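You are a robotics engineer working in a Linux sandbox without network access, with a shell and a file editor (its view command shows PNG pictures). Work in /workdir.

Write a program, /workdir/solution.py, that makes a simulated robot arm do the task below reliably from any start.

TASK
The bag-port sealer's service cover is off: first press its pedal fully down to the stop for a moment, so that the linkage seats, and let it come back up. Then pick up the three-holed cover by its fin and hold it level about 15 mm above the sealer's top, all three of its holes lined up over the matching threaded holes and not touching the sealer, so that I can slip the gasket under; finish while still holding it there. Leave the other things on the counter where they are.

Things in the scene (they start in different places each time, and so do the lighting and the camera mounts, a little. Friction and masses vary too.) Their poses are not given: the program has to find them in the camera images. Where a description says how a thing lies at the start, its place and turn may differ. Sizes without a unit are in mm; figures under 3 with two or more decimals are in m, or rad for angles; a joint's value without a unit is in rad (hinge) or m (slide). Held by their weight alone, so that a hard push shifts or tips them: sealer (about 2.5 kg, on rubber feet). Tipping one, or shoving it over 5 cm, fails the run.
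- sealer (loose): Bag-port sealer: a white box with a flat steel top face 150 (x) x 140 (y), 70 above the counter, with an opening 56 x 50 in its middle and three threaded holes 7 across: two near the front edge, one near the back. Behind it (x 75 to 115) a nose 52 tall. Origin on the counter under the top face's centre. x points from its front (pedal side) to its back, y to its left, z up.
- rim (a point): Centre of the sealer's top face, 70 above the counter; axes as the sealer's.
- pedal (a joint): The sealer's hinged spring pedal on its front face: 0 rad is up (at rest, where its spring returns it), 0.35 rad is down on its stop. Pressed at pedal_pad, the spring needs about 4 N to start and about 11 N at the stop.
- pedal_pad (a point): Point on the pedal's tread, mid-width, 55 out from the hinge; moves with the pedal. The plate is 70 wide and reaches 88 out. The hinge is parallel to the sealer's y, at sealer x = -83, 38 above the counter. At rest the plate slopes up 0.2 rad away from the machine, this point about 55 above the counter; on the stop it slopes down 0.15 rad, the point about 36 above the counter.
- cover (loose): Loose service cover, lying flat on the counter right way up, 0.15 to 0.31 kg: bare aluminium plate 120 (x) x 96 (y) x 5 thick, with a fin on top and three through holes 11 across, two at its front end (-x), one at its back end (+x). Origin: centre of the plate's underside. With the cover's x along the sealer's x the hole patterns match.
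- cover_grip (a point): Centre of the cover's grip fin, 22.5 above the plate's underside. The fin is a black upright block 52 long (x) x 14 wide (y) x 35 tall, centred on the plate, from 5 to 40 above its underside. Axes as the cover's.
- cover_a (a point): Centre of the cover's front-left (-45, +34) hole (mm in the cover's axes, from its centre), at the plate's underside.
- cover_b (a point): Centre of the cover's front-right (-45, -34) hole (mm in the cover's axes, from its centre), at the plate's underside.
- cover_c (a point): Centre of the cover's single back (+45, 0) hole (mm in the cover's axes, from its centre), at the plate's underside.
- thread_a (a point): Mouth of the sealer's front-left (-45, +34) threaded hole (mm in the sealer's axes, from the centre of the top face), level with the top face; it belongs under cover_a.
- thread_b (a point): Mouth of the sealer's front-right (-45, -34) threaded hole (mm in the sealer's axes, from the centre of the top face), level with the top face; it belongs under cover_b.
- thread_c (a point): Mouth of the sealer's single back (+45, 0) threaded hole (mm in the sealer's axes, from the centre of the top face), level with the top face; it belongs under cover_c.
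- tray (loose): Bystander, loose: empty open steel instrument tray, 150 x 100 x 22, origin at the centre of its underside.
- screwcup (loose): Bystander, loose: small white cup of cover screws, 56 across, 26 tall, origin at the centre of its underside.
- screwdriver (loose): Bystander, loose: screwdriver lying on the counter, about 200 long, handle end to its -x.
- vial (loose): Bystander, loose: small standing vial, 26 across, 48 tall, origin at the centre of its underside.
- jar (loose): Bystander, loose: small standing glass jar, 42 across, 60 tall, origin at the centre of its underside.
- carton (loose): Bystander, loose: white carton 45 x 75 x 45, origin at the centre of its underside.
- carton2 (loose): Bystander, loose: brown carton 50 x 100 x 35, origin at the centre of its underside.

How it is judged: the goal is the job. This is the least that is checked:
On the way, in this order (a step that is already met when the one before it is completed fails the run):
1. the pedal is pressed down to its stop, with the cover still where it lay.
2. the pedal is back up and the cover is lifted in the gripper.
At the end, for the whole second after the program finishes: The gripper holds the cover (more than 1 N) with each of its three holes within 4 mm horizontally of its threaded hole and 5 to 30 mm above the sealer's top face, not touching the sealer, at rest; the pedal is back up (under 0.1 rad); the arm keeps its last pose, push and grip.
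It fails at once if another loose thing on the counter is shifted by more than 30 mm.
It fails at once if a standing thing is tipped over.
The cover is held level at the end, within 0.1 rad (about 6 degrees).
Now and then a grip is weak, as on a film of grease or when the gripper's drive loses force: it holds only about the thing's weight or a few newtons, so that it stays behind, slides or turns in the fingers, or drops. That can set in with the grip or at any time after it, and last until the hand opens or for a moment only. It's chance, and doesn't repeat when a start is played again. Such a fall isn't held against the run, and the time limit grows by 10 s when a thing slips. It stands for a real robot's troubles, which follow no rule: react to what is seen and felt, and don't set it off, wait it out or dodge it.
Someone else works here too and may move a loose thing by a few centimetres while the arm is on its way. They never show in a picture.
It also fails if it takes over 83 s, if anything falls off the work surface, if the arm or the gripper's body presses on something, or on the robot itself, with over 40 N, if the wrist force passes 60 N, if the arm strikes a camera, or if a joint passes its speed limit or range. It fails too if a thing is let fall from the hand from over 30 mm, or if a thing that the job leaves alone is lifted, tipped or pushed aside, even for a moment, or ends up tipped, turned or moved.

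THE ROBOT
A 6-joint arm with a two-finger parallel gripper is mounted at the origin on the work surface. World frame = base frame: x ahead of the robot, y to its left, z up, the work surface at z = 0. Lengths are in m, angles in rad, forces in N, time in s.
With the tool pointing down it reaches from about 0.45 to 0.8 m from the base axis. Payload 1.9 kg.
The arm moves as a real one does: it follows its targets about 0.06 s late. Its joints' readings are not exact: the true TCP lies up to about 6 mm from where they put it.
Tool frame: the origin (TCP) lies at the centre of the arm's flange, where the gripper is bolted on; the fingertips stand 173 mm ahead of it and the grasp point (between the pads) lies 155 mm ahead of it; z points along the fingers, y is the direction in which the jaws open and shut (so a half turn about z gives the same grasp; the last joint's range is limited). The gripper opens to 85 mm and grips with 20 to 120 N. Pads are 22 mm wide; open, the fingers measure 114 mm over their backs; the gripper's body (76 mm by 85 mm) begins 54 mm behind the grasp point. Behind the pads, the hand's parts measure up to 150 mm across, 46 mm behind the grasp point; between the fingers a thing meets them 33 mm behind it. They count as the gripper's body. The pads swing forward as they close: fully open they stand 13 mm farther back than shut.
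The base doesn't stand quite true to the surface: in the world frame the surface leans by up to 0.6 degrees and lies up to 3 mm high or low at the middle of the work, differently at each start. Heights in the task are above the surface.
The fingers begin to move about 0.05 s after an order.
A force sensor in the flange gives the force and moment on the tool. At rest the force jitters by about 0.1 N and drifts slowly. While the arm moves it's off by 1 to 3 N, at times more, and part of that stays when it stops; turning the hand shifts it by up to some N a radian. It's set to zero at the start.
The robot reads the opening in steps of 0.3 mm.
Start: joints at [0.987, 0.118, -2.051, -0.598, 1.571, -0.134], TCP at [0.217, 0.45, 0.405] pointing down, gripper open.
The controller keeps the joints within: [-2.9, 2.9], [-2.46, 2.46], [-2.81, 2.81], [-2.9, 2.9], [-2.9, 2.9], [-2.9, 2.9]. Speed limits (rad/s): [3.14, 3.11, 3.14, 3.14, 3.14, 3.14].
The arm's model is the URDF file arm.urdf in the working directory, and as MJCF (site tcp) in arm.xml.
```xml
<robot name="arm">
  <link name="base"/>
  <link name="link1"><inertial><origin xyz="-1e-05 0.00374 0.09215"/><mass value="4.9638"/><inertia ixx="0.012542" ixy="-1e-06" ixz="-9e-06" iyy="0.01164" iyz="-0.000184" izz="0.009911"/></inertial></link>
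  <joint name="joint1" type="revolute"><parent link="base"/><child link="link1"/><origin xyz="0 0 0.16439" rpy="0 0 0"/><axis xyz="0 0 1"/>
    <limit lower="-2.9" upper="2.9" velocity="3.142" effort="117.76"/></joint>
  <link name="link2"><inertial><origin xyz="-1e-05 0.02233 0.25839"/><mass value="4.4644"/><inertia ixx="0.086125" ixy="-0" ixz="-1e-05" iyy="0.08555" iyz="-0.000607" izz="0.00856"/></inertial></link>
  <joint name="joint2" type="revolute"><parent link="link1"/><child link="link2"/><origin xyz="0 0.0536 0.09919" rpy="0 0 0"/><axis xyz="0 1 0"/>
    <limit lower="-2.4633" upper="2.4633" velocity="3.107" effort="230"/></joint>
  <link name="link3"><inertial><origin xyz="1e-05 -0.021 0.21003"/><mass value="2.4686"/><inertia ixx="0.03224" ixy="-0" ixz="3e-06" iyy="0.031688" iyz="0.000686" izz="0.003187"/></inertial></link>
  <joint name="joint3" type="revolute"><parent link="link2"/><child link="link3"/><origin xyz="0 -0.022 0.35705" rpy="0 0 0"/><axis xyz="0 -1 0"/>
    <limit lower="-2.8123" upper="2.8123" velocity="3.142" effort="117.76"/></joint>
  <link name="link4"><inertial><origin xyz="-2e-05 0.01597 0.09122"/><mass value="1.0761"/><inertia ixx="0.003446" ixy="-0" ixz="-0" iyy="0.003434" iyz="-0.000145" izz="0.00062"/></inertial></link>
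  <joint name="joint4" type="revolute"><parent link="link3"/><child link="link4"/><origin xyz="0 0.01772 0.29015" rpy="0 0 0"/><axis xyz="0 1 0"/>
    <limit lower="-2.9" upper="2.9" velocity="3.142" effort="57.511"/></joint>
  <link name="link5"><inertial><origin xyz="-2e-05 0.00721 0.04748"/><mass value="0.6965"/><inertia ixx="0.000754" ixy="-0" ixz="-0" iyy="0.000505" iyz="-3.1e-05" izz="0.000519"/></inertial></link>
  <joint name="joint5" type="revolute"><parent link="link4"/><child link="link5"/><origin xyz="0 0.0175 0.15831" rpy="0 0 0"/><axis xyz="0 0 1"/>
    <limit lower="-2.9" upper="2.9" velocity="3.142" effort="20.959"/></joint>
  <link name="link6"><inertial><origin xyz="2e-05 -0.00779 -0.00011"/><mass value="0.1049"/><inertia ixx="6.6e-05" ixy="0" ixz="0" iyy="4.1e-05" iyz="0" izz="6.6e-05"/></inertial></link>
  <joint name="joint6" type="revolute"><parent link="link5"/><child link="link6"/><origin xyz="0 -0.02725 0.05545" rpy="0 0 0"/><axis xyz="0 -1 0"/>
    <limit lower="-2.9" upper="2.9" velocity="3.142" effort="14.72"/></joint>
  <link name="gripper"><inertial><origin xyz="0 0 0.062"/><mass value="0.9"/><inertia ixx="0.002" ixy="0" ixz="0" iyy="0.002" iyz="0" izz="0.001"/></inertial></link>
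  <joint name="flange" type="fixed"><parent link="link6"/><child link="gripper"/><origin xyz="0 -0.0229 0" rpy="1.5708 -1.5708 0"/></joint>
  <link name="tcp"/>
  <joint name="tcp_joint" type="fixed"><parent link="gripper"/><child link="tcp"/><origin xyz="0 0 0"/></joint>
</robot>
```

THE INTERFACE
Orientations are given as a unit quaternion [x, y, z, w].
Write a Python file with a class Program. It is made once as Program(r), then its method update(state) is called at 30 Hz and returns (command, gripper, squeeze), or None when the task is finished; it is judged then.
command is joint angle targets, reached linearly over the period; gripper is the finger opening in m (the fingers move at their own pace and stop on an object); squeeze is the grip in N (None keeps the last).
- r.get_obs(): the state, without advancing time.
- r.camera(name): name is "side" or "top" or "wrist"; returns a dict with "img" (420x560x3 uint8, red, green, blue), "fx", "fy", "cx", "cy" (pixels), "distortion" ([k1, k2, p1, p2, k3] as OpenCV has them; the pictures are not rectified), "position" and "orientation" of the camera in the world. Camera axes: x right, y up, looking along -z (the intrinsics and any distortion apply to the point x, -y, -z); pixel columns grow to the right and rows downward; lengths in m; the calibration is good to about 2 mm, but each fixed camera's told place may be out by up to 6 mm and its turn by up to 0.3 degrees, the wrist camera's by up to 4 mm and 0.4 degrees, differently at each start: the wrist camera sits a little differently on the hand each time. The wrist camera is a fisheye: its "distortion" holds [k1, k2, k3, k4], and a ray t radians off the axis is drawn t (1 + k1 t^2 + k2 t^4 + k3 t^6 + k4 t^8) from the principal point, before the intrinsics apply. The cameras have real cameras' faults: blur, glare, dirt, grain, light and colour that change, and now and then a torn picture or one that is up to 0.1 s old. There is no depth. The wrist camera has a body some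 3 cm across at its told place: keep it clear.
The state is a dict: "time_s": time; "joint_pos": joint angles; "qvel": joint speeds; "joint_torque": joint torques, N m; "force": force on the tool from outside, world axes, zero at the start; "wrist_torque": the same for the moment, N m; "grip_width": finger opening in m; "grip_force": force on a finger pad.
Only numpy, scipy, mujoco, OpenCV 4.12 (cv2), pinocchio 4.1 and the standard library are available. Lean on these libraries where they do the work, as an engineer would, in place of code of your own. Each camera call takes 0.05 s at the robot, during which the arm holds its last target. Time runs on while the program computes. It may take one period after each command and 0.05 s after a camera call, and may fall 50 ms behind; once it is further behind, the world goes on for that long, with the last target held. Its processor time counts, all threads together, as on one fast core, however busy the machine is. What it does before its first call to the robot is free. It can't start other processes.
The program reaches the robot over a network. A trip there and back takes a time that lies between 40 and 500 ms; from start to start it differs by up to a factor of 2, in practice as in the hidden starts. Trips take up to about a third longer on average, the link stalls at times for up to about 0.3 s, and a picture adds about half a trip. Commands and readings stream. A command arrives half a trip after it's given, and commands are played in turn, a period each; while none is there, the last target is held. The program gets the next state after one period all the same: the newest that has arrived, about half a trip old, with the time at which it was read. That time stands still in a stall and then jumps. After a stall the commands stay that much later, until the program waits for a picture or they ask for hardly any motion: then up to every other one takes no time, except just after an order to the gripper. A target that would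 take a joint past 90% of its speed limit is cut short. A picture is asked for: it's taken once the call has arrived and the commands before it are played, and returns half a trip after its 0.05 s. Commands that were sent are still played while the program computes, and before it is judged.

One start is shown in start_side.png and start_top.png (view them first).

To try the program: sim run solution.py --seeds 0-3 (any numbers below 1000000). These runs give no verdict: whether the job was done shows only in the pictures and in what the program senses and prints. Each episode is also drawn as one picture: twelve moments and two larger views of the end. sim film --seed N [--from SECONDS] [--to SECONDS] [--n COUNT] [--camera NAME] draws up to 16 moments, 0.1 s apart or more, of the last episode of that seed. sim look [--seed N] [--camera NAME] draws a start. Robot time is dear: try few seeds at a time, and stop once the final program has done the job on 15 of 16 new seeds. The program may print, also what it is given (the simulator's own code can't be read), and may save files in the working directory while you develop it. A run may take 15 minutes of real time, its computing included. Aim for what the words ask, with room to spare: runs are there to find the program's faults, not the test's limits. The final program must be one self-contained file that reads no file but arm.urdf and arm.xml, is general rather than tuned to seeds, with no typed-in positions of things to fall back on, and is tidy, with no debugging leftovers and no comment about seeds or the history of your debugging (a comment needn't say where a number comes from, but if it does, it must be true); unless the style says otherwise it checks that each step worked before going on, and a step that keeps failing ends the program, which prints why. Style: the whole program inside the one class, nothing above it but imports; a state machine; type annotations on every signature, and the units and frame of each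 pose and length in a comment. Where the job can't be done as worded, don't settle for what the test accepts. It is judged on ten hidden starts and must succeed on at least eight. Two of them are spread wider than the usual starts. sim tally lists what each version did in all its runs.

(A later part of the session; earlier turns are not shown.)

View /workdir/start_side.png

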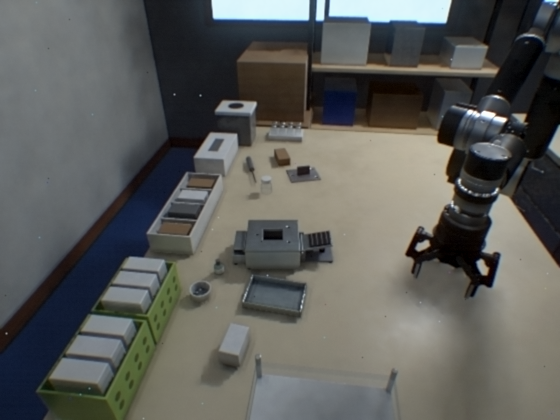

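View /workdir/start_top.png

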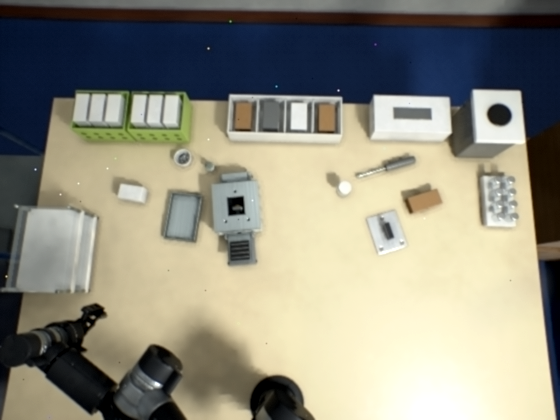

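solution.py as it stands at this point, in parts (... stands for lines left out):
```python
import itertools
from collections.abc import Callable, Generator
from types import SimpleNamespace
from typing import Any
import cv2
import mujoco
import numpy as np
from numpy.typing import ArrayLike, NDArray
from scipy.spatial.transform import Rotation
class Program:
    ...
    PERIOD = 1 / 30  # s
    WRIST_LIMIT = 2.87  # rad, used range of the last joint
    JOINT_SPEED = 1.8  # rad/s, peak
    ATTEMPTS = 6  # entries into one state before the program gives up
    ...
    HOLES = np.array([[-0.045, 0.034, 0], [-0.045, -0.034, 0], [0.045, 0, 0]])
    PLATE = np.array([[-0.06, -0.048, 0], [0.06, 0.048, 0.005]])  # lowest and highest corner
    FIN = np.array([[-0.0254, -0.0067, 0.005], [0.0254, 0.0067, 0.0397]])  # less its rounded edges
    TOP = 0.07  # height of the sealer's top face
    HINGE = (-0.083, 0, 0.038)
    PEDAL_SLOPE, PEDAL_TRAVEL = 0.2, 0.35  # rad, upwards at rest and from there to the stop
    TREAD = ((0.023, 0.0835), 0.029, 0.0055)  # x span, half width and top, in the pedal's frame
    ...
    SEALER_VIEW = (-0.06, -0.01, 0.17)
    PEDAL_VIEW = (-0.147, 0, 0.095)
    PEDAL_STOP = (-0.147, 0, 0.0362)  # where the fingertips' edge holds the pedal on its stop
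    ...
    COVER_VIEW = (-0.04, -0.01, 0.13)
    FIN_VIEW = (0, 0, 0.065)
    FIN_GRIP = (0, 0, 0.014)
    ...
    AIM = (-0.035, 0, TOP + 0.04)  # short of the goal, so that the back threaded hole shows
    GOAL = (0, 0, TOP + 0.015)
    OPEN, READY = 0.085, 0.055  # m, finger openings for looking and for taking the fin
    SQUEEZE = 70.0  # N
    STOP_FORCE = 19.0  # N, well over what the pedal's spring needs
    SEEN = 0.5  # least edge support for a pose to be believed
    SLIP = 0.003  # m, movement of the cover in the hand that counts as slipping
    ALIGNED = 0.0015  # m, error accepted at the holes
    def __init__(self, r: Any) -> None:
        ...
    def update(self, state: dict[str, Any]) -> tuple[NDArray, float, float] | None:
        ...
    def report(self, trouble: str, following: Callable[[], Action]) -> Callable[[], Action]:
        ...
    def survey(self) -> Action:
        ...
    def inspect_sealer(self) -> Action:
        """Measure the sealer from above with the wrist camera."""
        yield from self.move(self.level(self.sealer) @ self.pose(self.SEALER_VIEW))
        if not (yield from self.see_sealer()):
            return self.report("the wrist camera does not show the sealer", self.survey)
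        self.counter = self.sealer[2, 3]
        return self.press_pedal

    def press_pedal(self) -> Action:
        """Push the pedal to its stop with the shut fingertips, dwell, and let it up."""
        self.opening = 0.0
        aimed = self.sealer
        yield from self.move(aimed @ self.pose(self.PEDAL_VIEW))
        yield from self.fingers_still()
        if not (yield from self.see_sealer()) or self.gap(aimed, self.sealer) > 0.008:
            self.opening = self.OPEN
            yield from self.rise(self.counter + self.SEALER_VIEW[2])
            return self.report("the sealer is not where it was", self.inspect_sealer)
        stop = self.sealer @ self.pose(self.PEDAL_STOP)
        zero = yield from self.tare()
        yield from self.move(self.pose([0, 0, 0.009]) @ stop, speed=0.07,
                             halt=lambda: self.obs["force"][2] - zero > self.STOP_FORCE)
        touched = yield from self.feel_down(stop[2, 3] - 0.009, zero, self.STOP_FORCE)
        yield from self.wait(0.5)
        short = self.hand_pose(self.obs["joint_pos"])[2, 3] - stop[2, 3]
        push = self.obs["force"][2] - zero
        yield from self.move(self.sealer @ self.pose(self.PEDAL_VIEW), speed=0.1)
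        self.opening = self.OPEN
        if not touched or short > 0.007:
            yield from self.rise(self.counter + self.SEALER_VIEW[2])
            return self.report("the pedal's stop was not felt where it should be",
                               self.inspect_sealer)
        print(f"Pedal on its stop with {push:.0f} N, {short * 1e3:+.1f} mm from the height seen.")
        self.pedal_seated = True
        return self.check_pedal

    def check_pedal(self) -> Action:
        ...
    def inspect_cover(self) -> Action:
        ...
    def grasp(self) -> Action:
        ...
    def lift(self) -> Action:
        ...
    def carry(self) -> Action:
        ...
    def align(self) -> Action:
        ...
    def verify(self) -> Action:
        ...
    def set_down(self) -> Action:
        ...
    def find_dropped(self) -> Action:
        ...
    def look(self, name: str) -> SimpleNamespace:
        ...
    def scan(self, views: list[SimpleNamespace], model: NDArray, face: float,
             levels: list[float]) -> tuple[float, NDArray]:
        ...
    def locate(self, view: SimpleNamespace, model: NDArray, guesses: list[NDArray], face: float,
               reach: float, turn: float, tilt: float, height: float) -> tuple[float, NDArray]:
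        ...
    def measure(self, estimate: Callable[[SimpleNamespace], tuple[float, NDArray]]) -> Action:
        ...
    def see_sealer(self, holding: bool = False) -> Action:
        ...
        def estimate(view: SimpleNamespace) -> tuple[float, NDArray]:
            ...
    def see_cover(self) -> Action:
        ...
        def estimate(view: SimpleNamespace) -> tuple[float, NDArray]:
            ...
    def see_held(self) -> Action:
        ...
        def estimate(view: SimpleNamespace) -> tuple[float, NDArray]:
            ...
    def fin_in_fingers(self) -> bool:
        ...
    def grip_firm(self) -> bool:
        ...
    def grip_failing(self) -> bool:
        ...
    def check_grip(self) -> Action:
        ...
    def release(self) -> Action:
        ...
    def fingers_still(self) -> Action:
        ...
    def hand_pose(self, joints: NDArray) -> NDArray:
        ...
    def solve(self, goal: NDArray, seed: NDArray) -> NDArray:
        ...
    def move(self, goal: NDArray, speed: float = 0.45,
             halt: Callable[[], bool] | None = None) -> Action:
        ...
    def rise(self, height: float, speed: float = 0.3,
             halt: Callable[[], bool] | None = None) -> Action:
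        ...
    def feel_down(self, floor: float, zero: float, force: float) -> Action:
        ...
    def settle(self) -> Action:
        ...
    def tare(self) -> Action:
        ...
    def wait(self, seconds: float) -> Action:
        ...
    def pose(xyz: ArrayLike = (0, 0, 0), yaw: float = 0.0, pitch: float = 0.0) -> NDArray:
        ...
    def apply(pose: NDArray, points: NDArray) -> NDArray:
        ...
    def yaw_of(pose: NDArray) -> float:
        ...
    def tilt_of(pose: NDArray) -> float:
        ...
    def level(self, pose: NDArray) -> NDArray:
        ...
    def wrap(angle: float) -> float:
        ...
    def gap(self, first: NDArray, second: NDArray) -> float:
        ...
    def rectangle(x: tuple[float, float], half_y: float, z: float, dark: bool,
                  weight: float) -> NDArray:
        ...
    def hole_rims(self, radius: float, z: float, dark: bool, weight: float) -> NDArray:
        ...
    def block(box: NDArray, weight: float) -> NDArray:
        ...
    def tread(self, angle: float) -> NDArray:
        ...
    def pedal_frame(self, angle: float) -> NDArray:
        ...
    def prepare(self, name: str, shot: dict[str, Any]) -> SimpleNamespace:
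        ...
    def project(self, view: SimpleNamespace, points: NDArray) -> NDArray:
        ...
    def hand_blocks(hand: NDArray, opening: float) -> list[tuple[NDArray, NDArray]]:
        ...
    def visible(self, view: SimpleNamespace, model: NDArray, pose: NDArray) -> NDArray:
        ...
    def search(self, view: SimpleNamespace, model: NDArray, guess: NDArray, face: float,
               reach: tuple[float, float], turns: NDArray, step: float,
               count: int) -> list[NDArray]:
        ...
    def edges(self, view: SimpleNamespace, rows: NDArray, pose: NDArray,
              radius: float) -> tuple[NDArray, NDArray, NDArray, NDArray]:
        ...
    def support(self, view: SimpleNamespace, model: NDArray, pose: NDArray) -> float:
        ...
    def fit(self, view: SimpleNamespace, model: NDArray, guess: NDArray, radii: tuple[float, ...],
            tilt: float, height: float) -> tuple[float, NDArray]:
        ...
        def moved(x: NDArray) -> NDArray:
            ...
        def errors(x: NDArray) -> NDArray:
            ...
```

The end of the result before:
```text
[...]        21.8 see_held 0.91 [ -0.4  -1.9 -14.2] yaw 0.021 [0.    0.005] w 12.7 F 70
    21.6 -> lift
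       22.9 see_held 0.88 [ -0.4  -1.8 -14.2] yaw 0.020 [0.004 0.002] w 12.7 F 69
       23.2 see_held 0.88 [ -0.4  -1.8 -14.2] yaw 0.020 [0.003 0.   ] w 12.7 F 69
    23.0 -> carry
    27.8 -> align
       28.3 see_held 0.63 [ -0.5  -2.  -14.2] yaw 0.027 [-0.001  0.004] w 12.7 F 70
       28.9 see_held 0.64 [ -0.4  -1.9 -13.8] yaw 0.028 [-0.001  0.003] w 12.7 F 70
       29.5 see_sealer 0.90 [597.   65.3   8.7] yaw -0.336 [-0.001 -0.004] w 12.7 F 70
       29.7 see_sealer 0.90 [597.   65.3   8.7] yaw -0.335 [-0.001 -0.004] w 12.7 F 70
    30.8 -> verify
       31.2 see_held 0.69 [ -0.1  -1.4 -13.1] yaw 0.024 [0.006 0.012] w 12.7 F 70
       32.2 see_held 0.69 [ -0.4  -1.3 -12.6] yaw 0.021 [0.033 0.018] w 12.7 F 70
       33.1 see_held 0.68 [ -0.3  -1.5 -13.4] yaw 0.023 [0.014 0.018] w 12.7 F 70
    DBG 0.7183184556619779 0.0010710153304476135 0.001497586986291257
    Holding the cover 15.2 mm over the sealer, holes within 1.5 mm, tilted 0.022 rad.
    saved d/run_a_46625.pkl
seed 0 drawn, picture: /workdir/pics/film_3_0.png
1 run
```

```bash
cd /workdir; cat > show.py <<'E'
import sys,pickle,cv2,numpy as np
from solution import Program
class Rb:
    def get_obs(s): return dict(joint_pos=np.array([0.987, 0.118, -2.051, -0.598, 1.571, -0.134]),time_s=0)
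p=Program(Rb()); np.set_printoptions(precision=3,suppress=True,linewidth=200)
def view(x):
    v=p.prepare(x['name'],x); v.blocks=list(x.get('blocks',[])); v.hand=x.get('hand'); return v
def draw(x,s=2,res=None):
    im=cv2.resize(x['img'][...,::-1],None,fx=s,fy=s,interpolation=cv2.INTER_CUBIC)
    if 'res' in x:
        v=view(x); sup,T=res or x['res']; m=p.sealer_model if x['what']=='see_sealer' else p.cover_model
        if x['what']=='see_held': T=v.hand@T
        r=p.visible(v,m,T)
        if len(r):
          _,_,o,c=p.edges(v,r,T,4)
          for u,g in zip(p.project(v,p.apply(T,r[:,:3])),c*np.exp(-(o/1.5)**2)): cv2.circle(im,tuple(np.rint((u+.5)*s-.5).astype(int)),1,(0,160,0) if g>.5 else (0,0,255),-1)
        cv2.putText(im,f"{x['what']} {sup:.2f}",(5,45),0,.7,(255,0,0),2)
    cv2.putText(im,f"{x['st']['time_s']:.1f} {x['state']}",(5,20),0,.7,(255,0,0),2)
    return im
def sheet(I,n):
    I=I+[I[0]*0]*(-len(I)%n); cv2.imwrite('m.png',np.vstack([np.hstack(I[i:i+n]) for i in range(0,len(I),n)]))
if __name__=='__main__':
    S,L=pickle.load(open(sys.argv[1],'rb')); idx=[int(a) for a in sys.argv[2:]] or range(len(S))
    n=2 if len(idx)<=4 else 3 if len(idx)<=9 else 5
    sheet([draw(S[i],{2:1.8,3:1.2,5:.75}[n]) for i in idx],n)
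E
python show.py d/run_a_46625.pkl -8 -7 -4 -2
cat > pl.py <<'E'
from show import *
S,L=pickle.load(open(sys.argv[1],'rb'))
for st,q,c in L:
    if float(sys.argv[2])<st['time_s']<float(sys.argv[3]): print(f"{st['time_s']:.2f} {c} cmd {p.hand_pose(q)[2,3]*1e3:.1f} z {p.hand_pose(st['joint_pos'])[2,3]*1e3:.1f}",st['force'].round(1),'w %.1f %.0f'%(st['grip_width']*1e3,st['grip_force']))
E
python pl.py d/run_a_46625.pkl 6.4 11.5 | awk 'NR%2'
```

View /workdir/m.png

View /workdir/pics/film_3_0.png

```text
6.42 press_pedal cmd 100.4 z 102.3 [ 7.2 -9.3 -0.3] w 0.0 0
6.47 press_pedal cmd 98.5 z 102.3 [ 7.1 -9.  -0.1] w 0.0 0
6.54 press_pedal cmd 95.8 z 102.6 [ 7.  -9.5 -0.1] w 0.0 0
6.62 press_pedal cmd 92.5 z 103.1 [ 7.  -9.   0.3] w 0.0 0
6.67 press_pedal cmd 88.6 z 102.4 [ 7.1 -9.2  0.7] w 0.0 0
6.75 press_pedal cmd 84.3 z 99.4 [ 7.1 -9.3  0.7] w 0.0 0
6.83 press_pedal cmd 79.7 z 95.1 [ 7.7 -9.4  0.4] w 0.0 0
6.88 press_pedal cmd 75.0 z 91.9 [ 7.3 -9.2  1.1] w 0.0 0
6.95 press_pedal cmd 70.5 z 86.7 [ 6.8 -9.2  0.9] w 0.0 0
7.02 press_pedal cmd 66.2 z 81.9 [ 6.9 -9.3  0.4] w 0.0 0
7.08 press_pedal cmd 62.4 z 77.0 [ 7.3 -9.   0.5] w 0.0 0
7.16 press_pedal cmd 59.3 z 71.6 [ 7.4 -8.3  1.4] w 0.0 0
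7.22 press_pedal cmd 56.8 z 67.7 [ 6.9 -8.6 -0.1] w 0.0 0
7.28 press_pedal cmd 55.0 z 63.7 [ 4.8 -8.6  3.5] w -0.0 2
7.33 press_pedal cmd 53.9 z 61.0 [ 4.  -8.8  4. ] w -0.0 2
7.42 press_pedal cmd 53.4 z 57.4 [ 2.5 -8.2  4.7] w -0.0 2
7.48 press_pedal cmd 53.2 z 55.3 [ 2.8 -7.8  5. ] w -0.0 2
7.55 press_pedal cmd 53.0 z 53.9 [ 3.  -7.5  5.2] w -0.0 2
7.62 press_pedal cmd 52.6 z 53.3 [ 1.7 -7.   5.5] w -0.0 3
7.68 press_pedal cmd 52.2 z 53.1 [ 2.6 -7.7  5.5] w -0.0 3
7.74 press_pedal cmd 51.8 z 53.2 [ 1.6 -7.5  5.4] w -0.0 3
7.82 press_pedal cmd 51.4 z 53.1 [ 1.9 -7.3  5.2] w -0.0 3
7.88 press_pedal cmd 51.0 z 52.8 [ 2.  -8.1  6. ] w -0.0 3
7.95 press_pedal cmd 50.6 z 52.3 [ 2.  -7.7  6. ] w -0.0 3
8.02 press_pedal cmd 50.2 z 51.9 [ 1.7 -7.7  6.3] w -0.0 3
8.08 press_pedal cmd 49.8 z 51.5 [ 1.5 -7.   6.6] w -0.0 3
8.14 press_pedal cmd 49.4 z 51.1 [ 0.9 -7.   7. ] w -0.0 3
8.20 press_pedal cmd 49.0 z 50.8 [ 0.8 -6.9  7. ] w -0.0 3
8.28 press_pedal cmd 48.6 z 50.3 [ 0.5 -6.8  7.1] w -0.0 4
8.35 press_pedal cmd 48.2 z 49.9 [ 0.  -7.1  7.9] w -0.0 4
8.41 press_pedal cmd 47.8 z 49.6 [ 0.  -6.8  7.7] w -0.0 4
8.48 press_pedal cmd 47.4 z 49.1 [ 0.1 -6.6  7.8] w -0.0 4
8.55 press_pedal cmd 47.0 z 48.7 [-0.1 -6.4  7.6] w -0.0 4
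8.62 press_pedal cmd 46.6 z 48.3 [-0.2 -6.8  7.7] w -0.0 4
8.68 press_pedal cmd 46.2 z 48.0 [-0.3 -6.4  7.6] w -0.0 4
8.75 press_pedal cmd 45.8 z 47.5 [-0.2 -6.1  7.8] w -0.0 4
8.81 press_pedal cmd 45.4 z 47.2 [-0.  -6.8  7.9] w -0.0 4
8.88 press_pedal cmd 45.0 z 46.8 [-0.2 -7.6  7.6] w -0.0 4
8.95 press_pedal cmd 44.6 z 46.3 [-0.7 -7.6  8.1] w -0.0 4
9.02 press_pedal cmd 44.2 z 45.9 [-0.4 -7.5  8.4] w -0.0 4
9.08 press_pedal cmd 43.8 z 45.5 [-0.8 -7.7  8.4] w -0.0 4
9.15 press_pedal cmd 43.4 z 45.1 [-0.4 -7.6  8.3] w -0.0 4
9.21 press_pedal cmd 43.0 z 44.8 [-0.7 -7.8  8.2] w -0.0 4
9.27 press_pedal cmd 42.6 z 44.5 [-0.2 -7.5  8.7] w -0.0 4
9.35 press_pedal cmd 42.2 z 44.0 [-0.1 -7.5  8.6] w -0.0 5
9.42 press_pedal cmd 41.8 z 43.6 [-0.3 -7.5  8.6] w -0.0 5
9.45 press_pedal cmd 41.4 z 43.4 [-0.4 -7.5  8.7] w -0.0 5
9.55 press_pedal cmd 41.2 z 42.8 [-0.2 -7.6  8.6] w -0.0 5
9.62 press_pedal cmd 40.8 z 42.5 [ 0.2 -7.7  8.9] w -0.0 5
9.68 press_pedal cmd 40.4 z 42.2 [-0.2 -7.9  8.9] w -0.0 5
9.72 press_pedal cmd 40.0 z 42.0 [-1.5 -7.9 10.7] w -0.0 6
9.82 press_pedal cmd 39.8 z 41.8 [-5.2 -7.9 15.3] w -0.0 8
9.88 press_pedal cmd 39.7 z 41.6 [-7.  -7.8 18.9] w -0.0 10
9.94 press_pedal cmd 39.7 z 41.4 [-9.5 -7.8 22.9] w -0.0 12
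10.02 press_pedal cmd 39.7 z 41.2 [-12.4  -9.4  27.1] w -0.0 15
10.08 press_pedal cmd 39.7 z 41.1 [-13.2  -9.7  28.9] w -0.0 16
10.15 press_pedal cmd 39.7 z 41.1 [-13.3  -9.9  29. ] w -0.0 16
10.21 press_pedal cmd 39.7 z 41.1 [-13.3  -9.8  29. ] w -0.0 16
10.28 press_pedal cmd 39.7 z 41.1 [-13.3 -10.   29.2] w -0.0 16
10.36 press_pedal cmd 39.7 z 41.1 [-13.3 -10.   29.1] w -0.0 16
10.41 press_pedal cmd 39.8 z 41.1 [-13.4  -9.9  29.1] w -0.0 16
10.48 press_pedal cmd 40.5 z 41.1 [-13.2  -9.9  29.1] w -0.0 16
10.55 press_pedal cmd 42.0 z 41.1 [-13.2  -9.8  29.1] w -0.0 16
10.61 press_pedal cmd 44.7 z 41.1 [-13.4 -10.   29. ] w -0.0 16
10.68 press_pedal cmd 48.5 z 41.1 [-13.2  -9.8  29.1] w -0.0 16
10.75 press_pedal cmd 53.3 z 41.4 [-9.  -9.9 21.1] w -0.0 11
10.82 press_pedal cmd 59.0 z 42.5 [ 4.4 -8.6  8.4] w -0.0 4
10.88 press_pedal cmd 65.4 z 45.1 [ 6.7 -7.9  7.5] w -0.0 4
10.94 press_pedal cmd 72.0 z 48.7 [11.9 -8.7  4.9] w -0.0 3
11.02 press_pedal cmd 78.6 z 54.4 [11.5 -9.6  3.2] w 0.0 2
11.08 press_pedal cmd 84.8 z 60.1 [ 10.  -10.4   0.8] w -0.0 1
11.14 press_pedal cmd 90.4 z 65.5 [ 8.  -9.9  1.1] w -0.0 1
11.21 press_pedal cmd 95.1 z 71.7 [ 6.6 -8.2 -1.3] w 0.0 0
11.28 press_pedal cmd 98.7 z 78.9 [ 6.5 -9.3 -0.4] w 0.0 0
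11.34 press_pedal cmd 101.1 z 84.3 [ 6.7 -8.9 -0.6] w 0.0 0
11.41 press_pedal cmd 102.5 z 89.8 [  7.5 -10.1  -1.1] w 0.0 0
11.48 press_pedal cmd 103.0 z 94.8 [ 6.9 -9.1 -1.2] w 0.0 0
```

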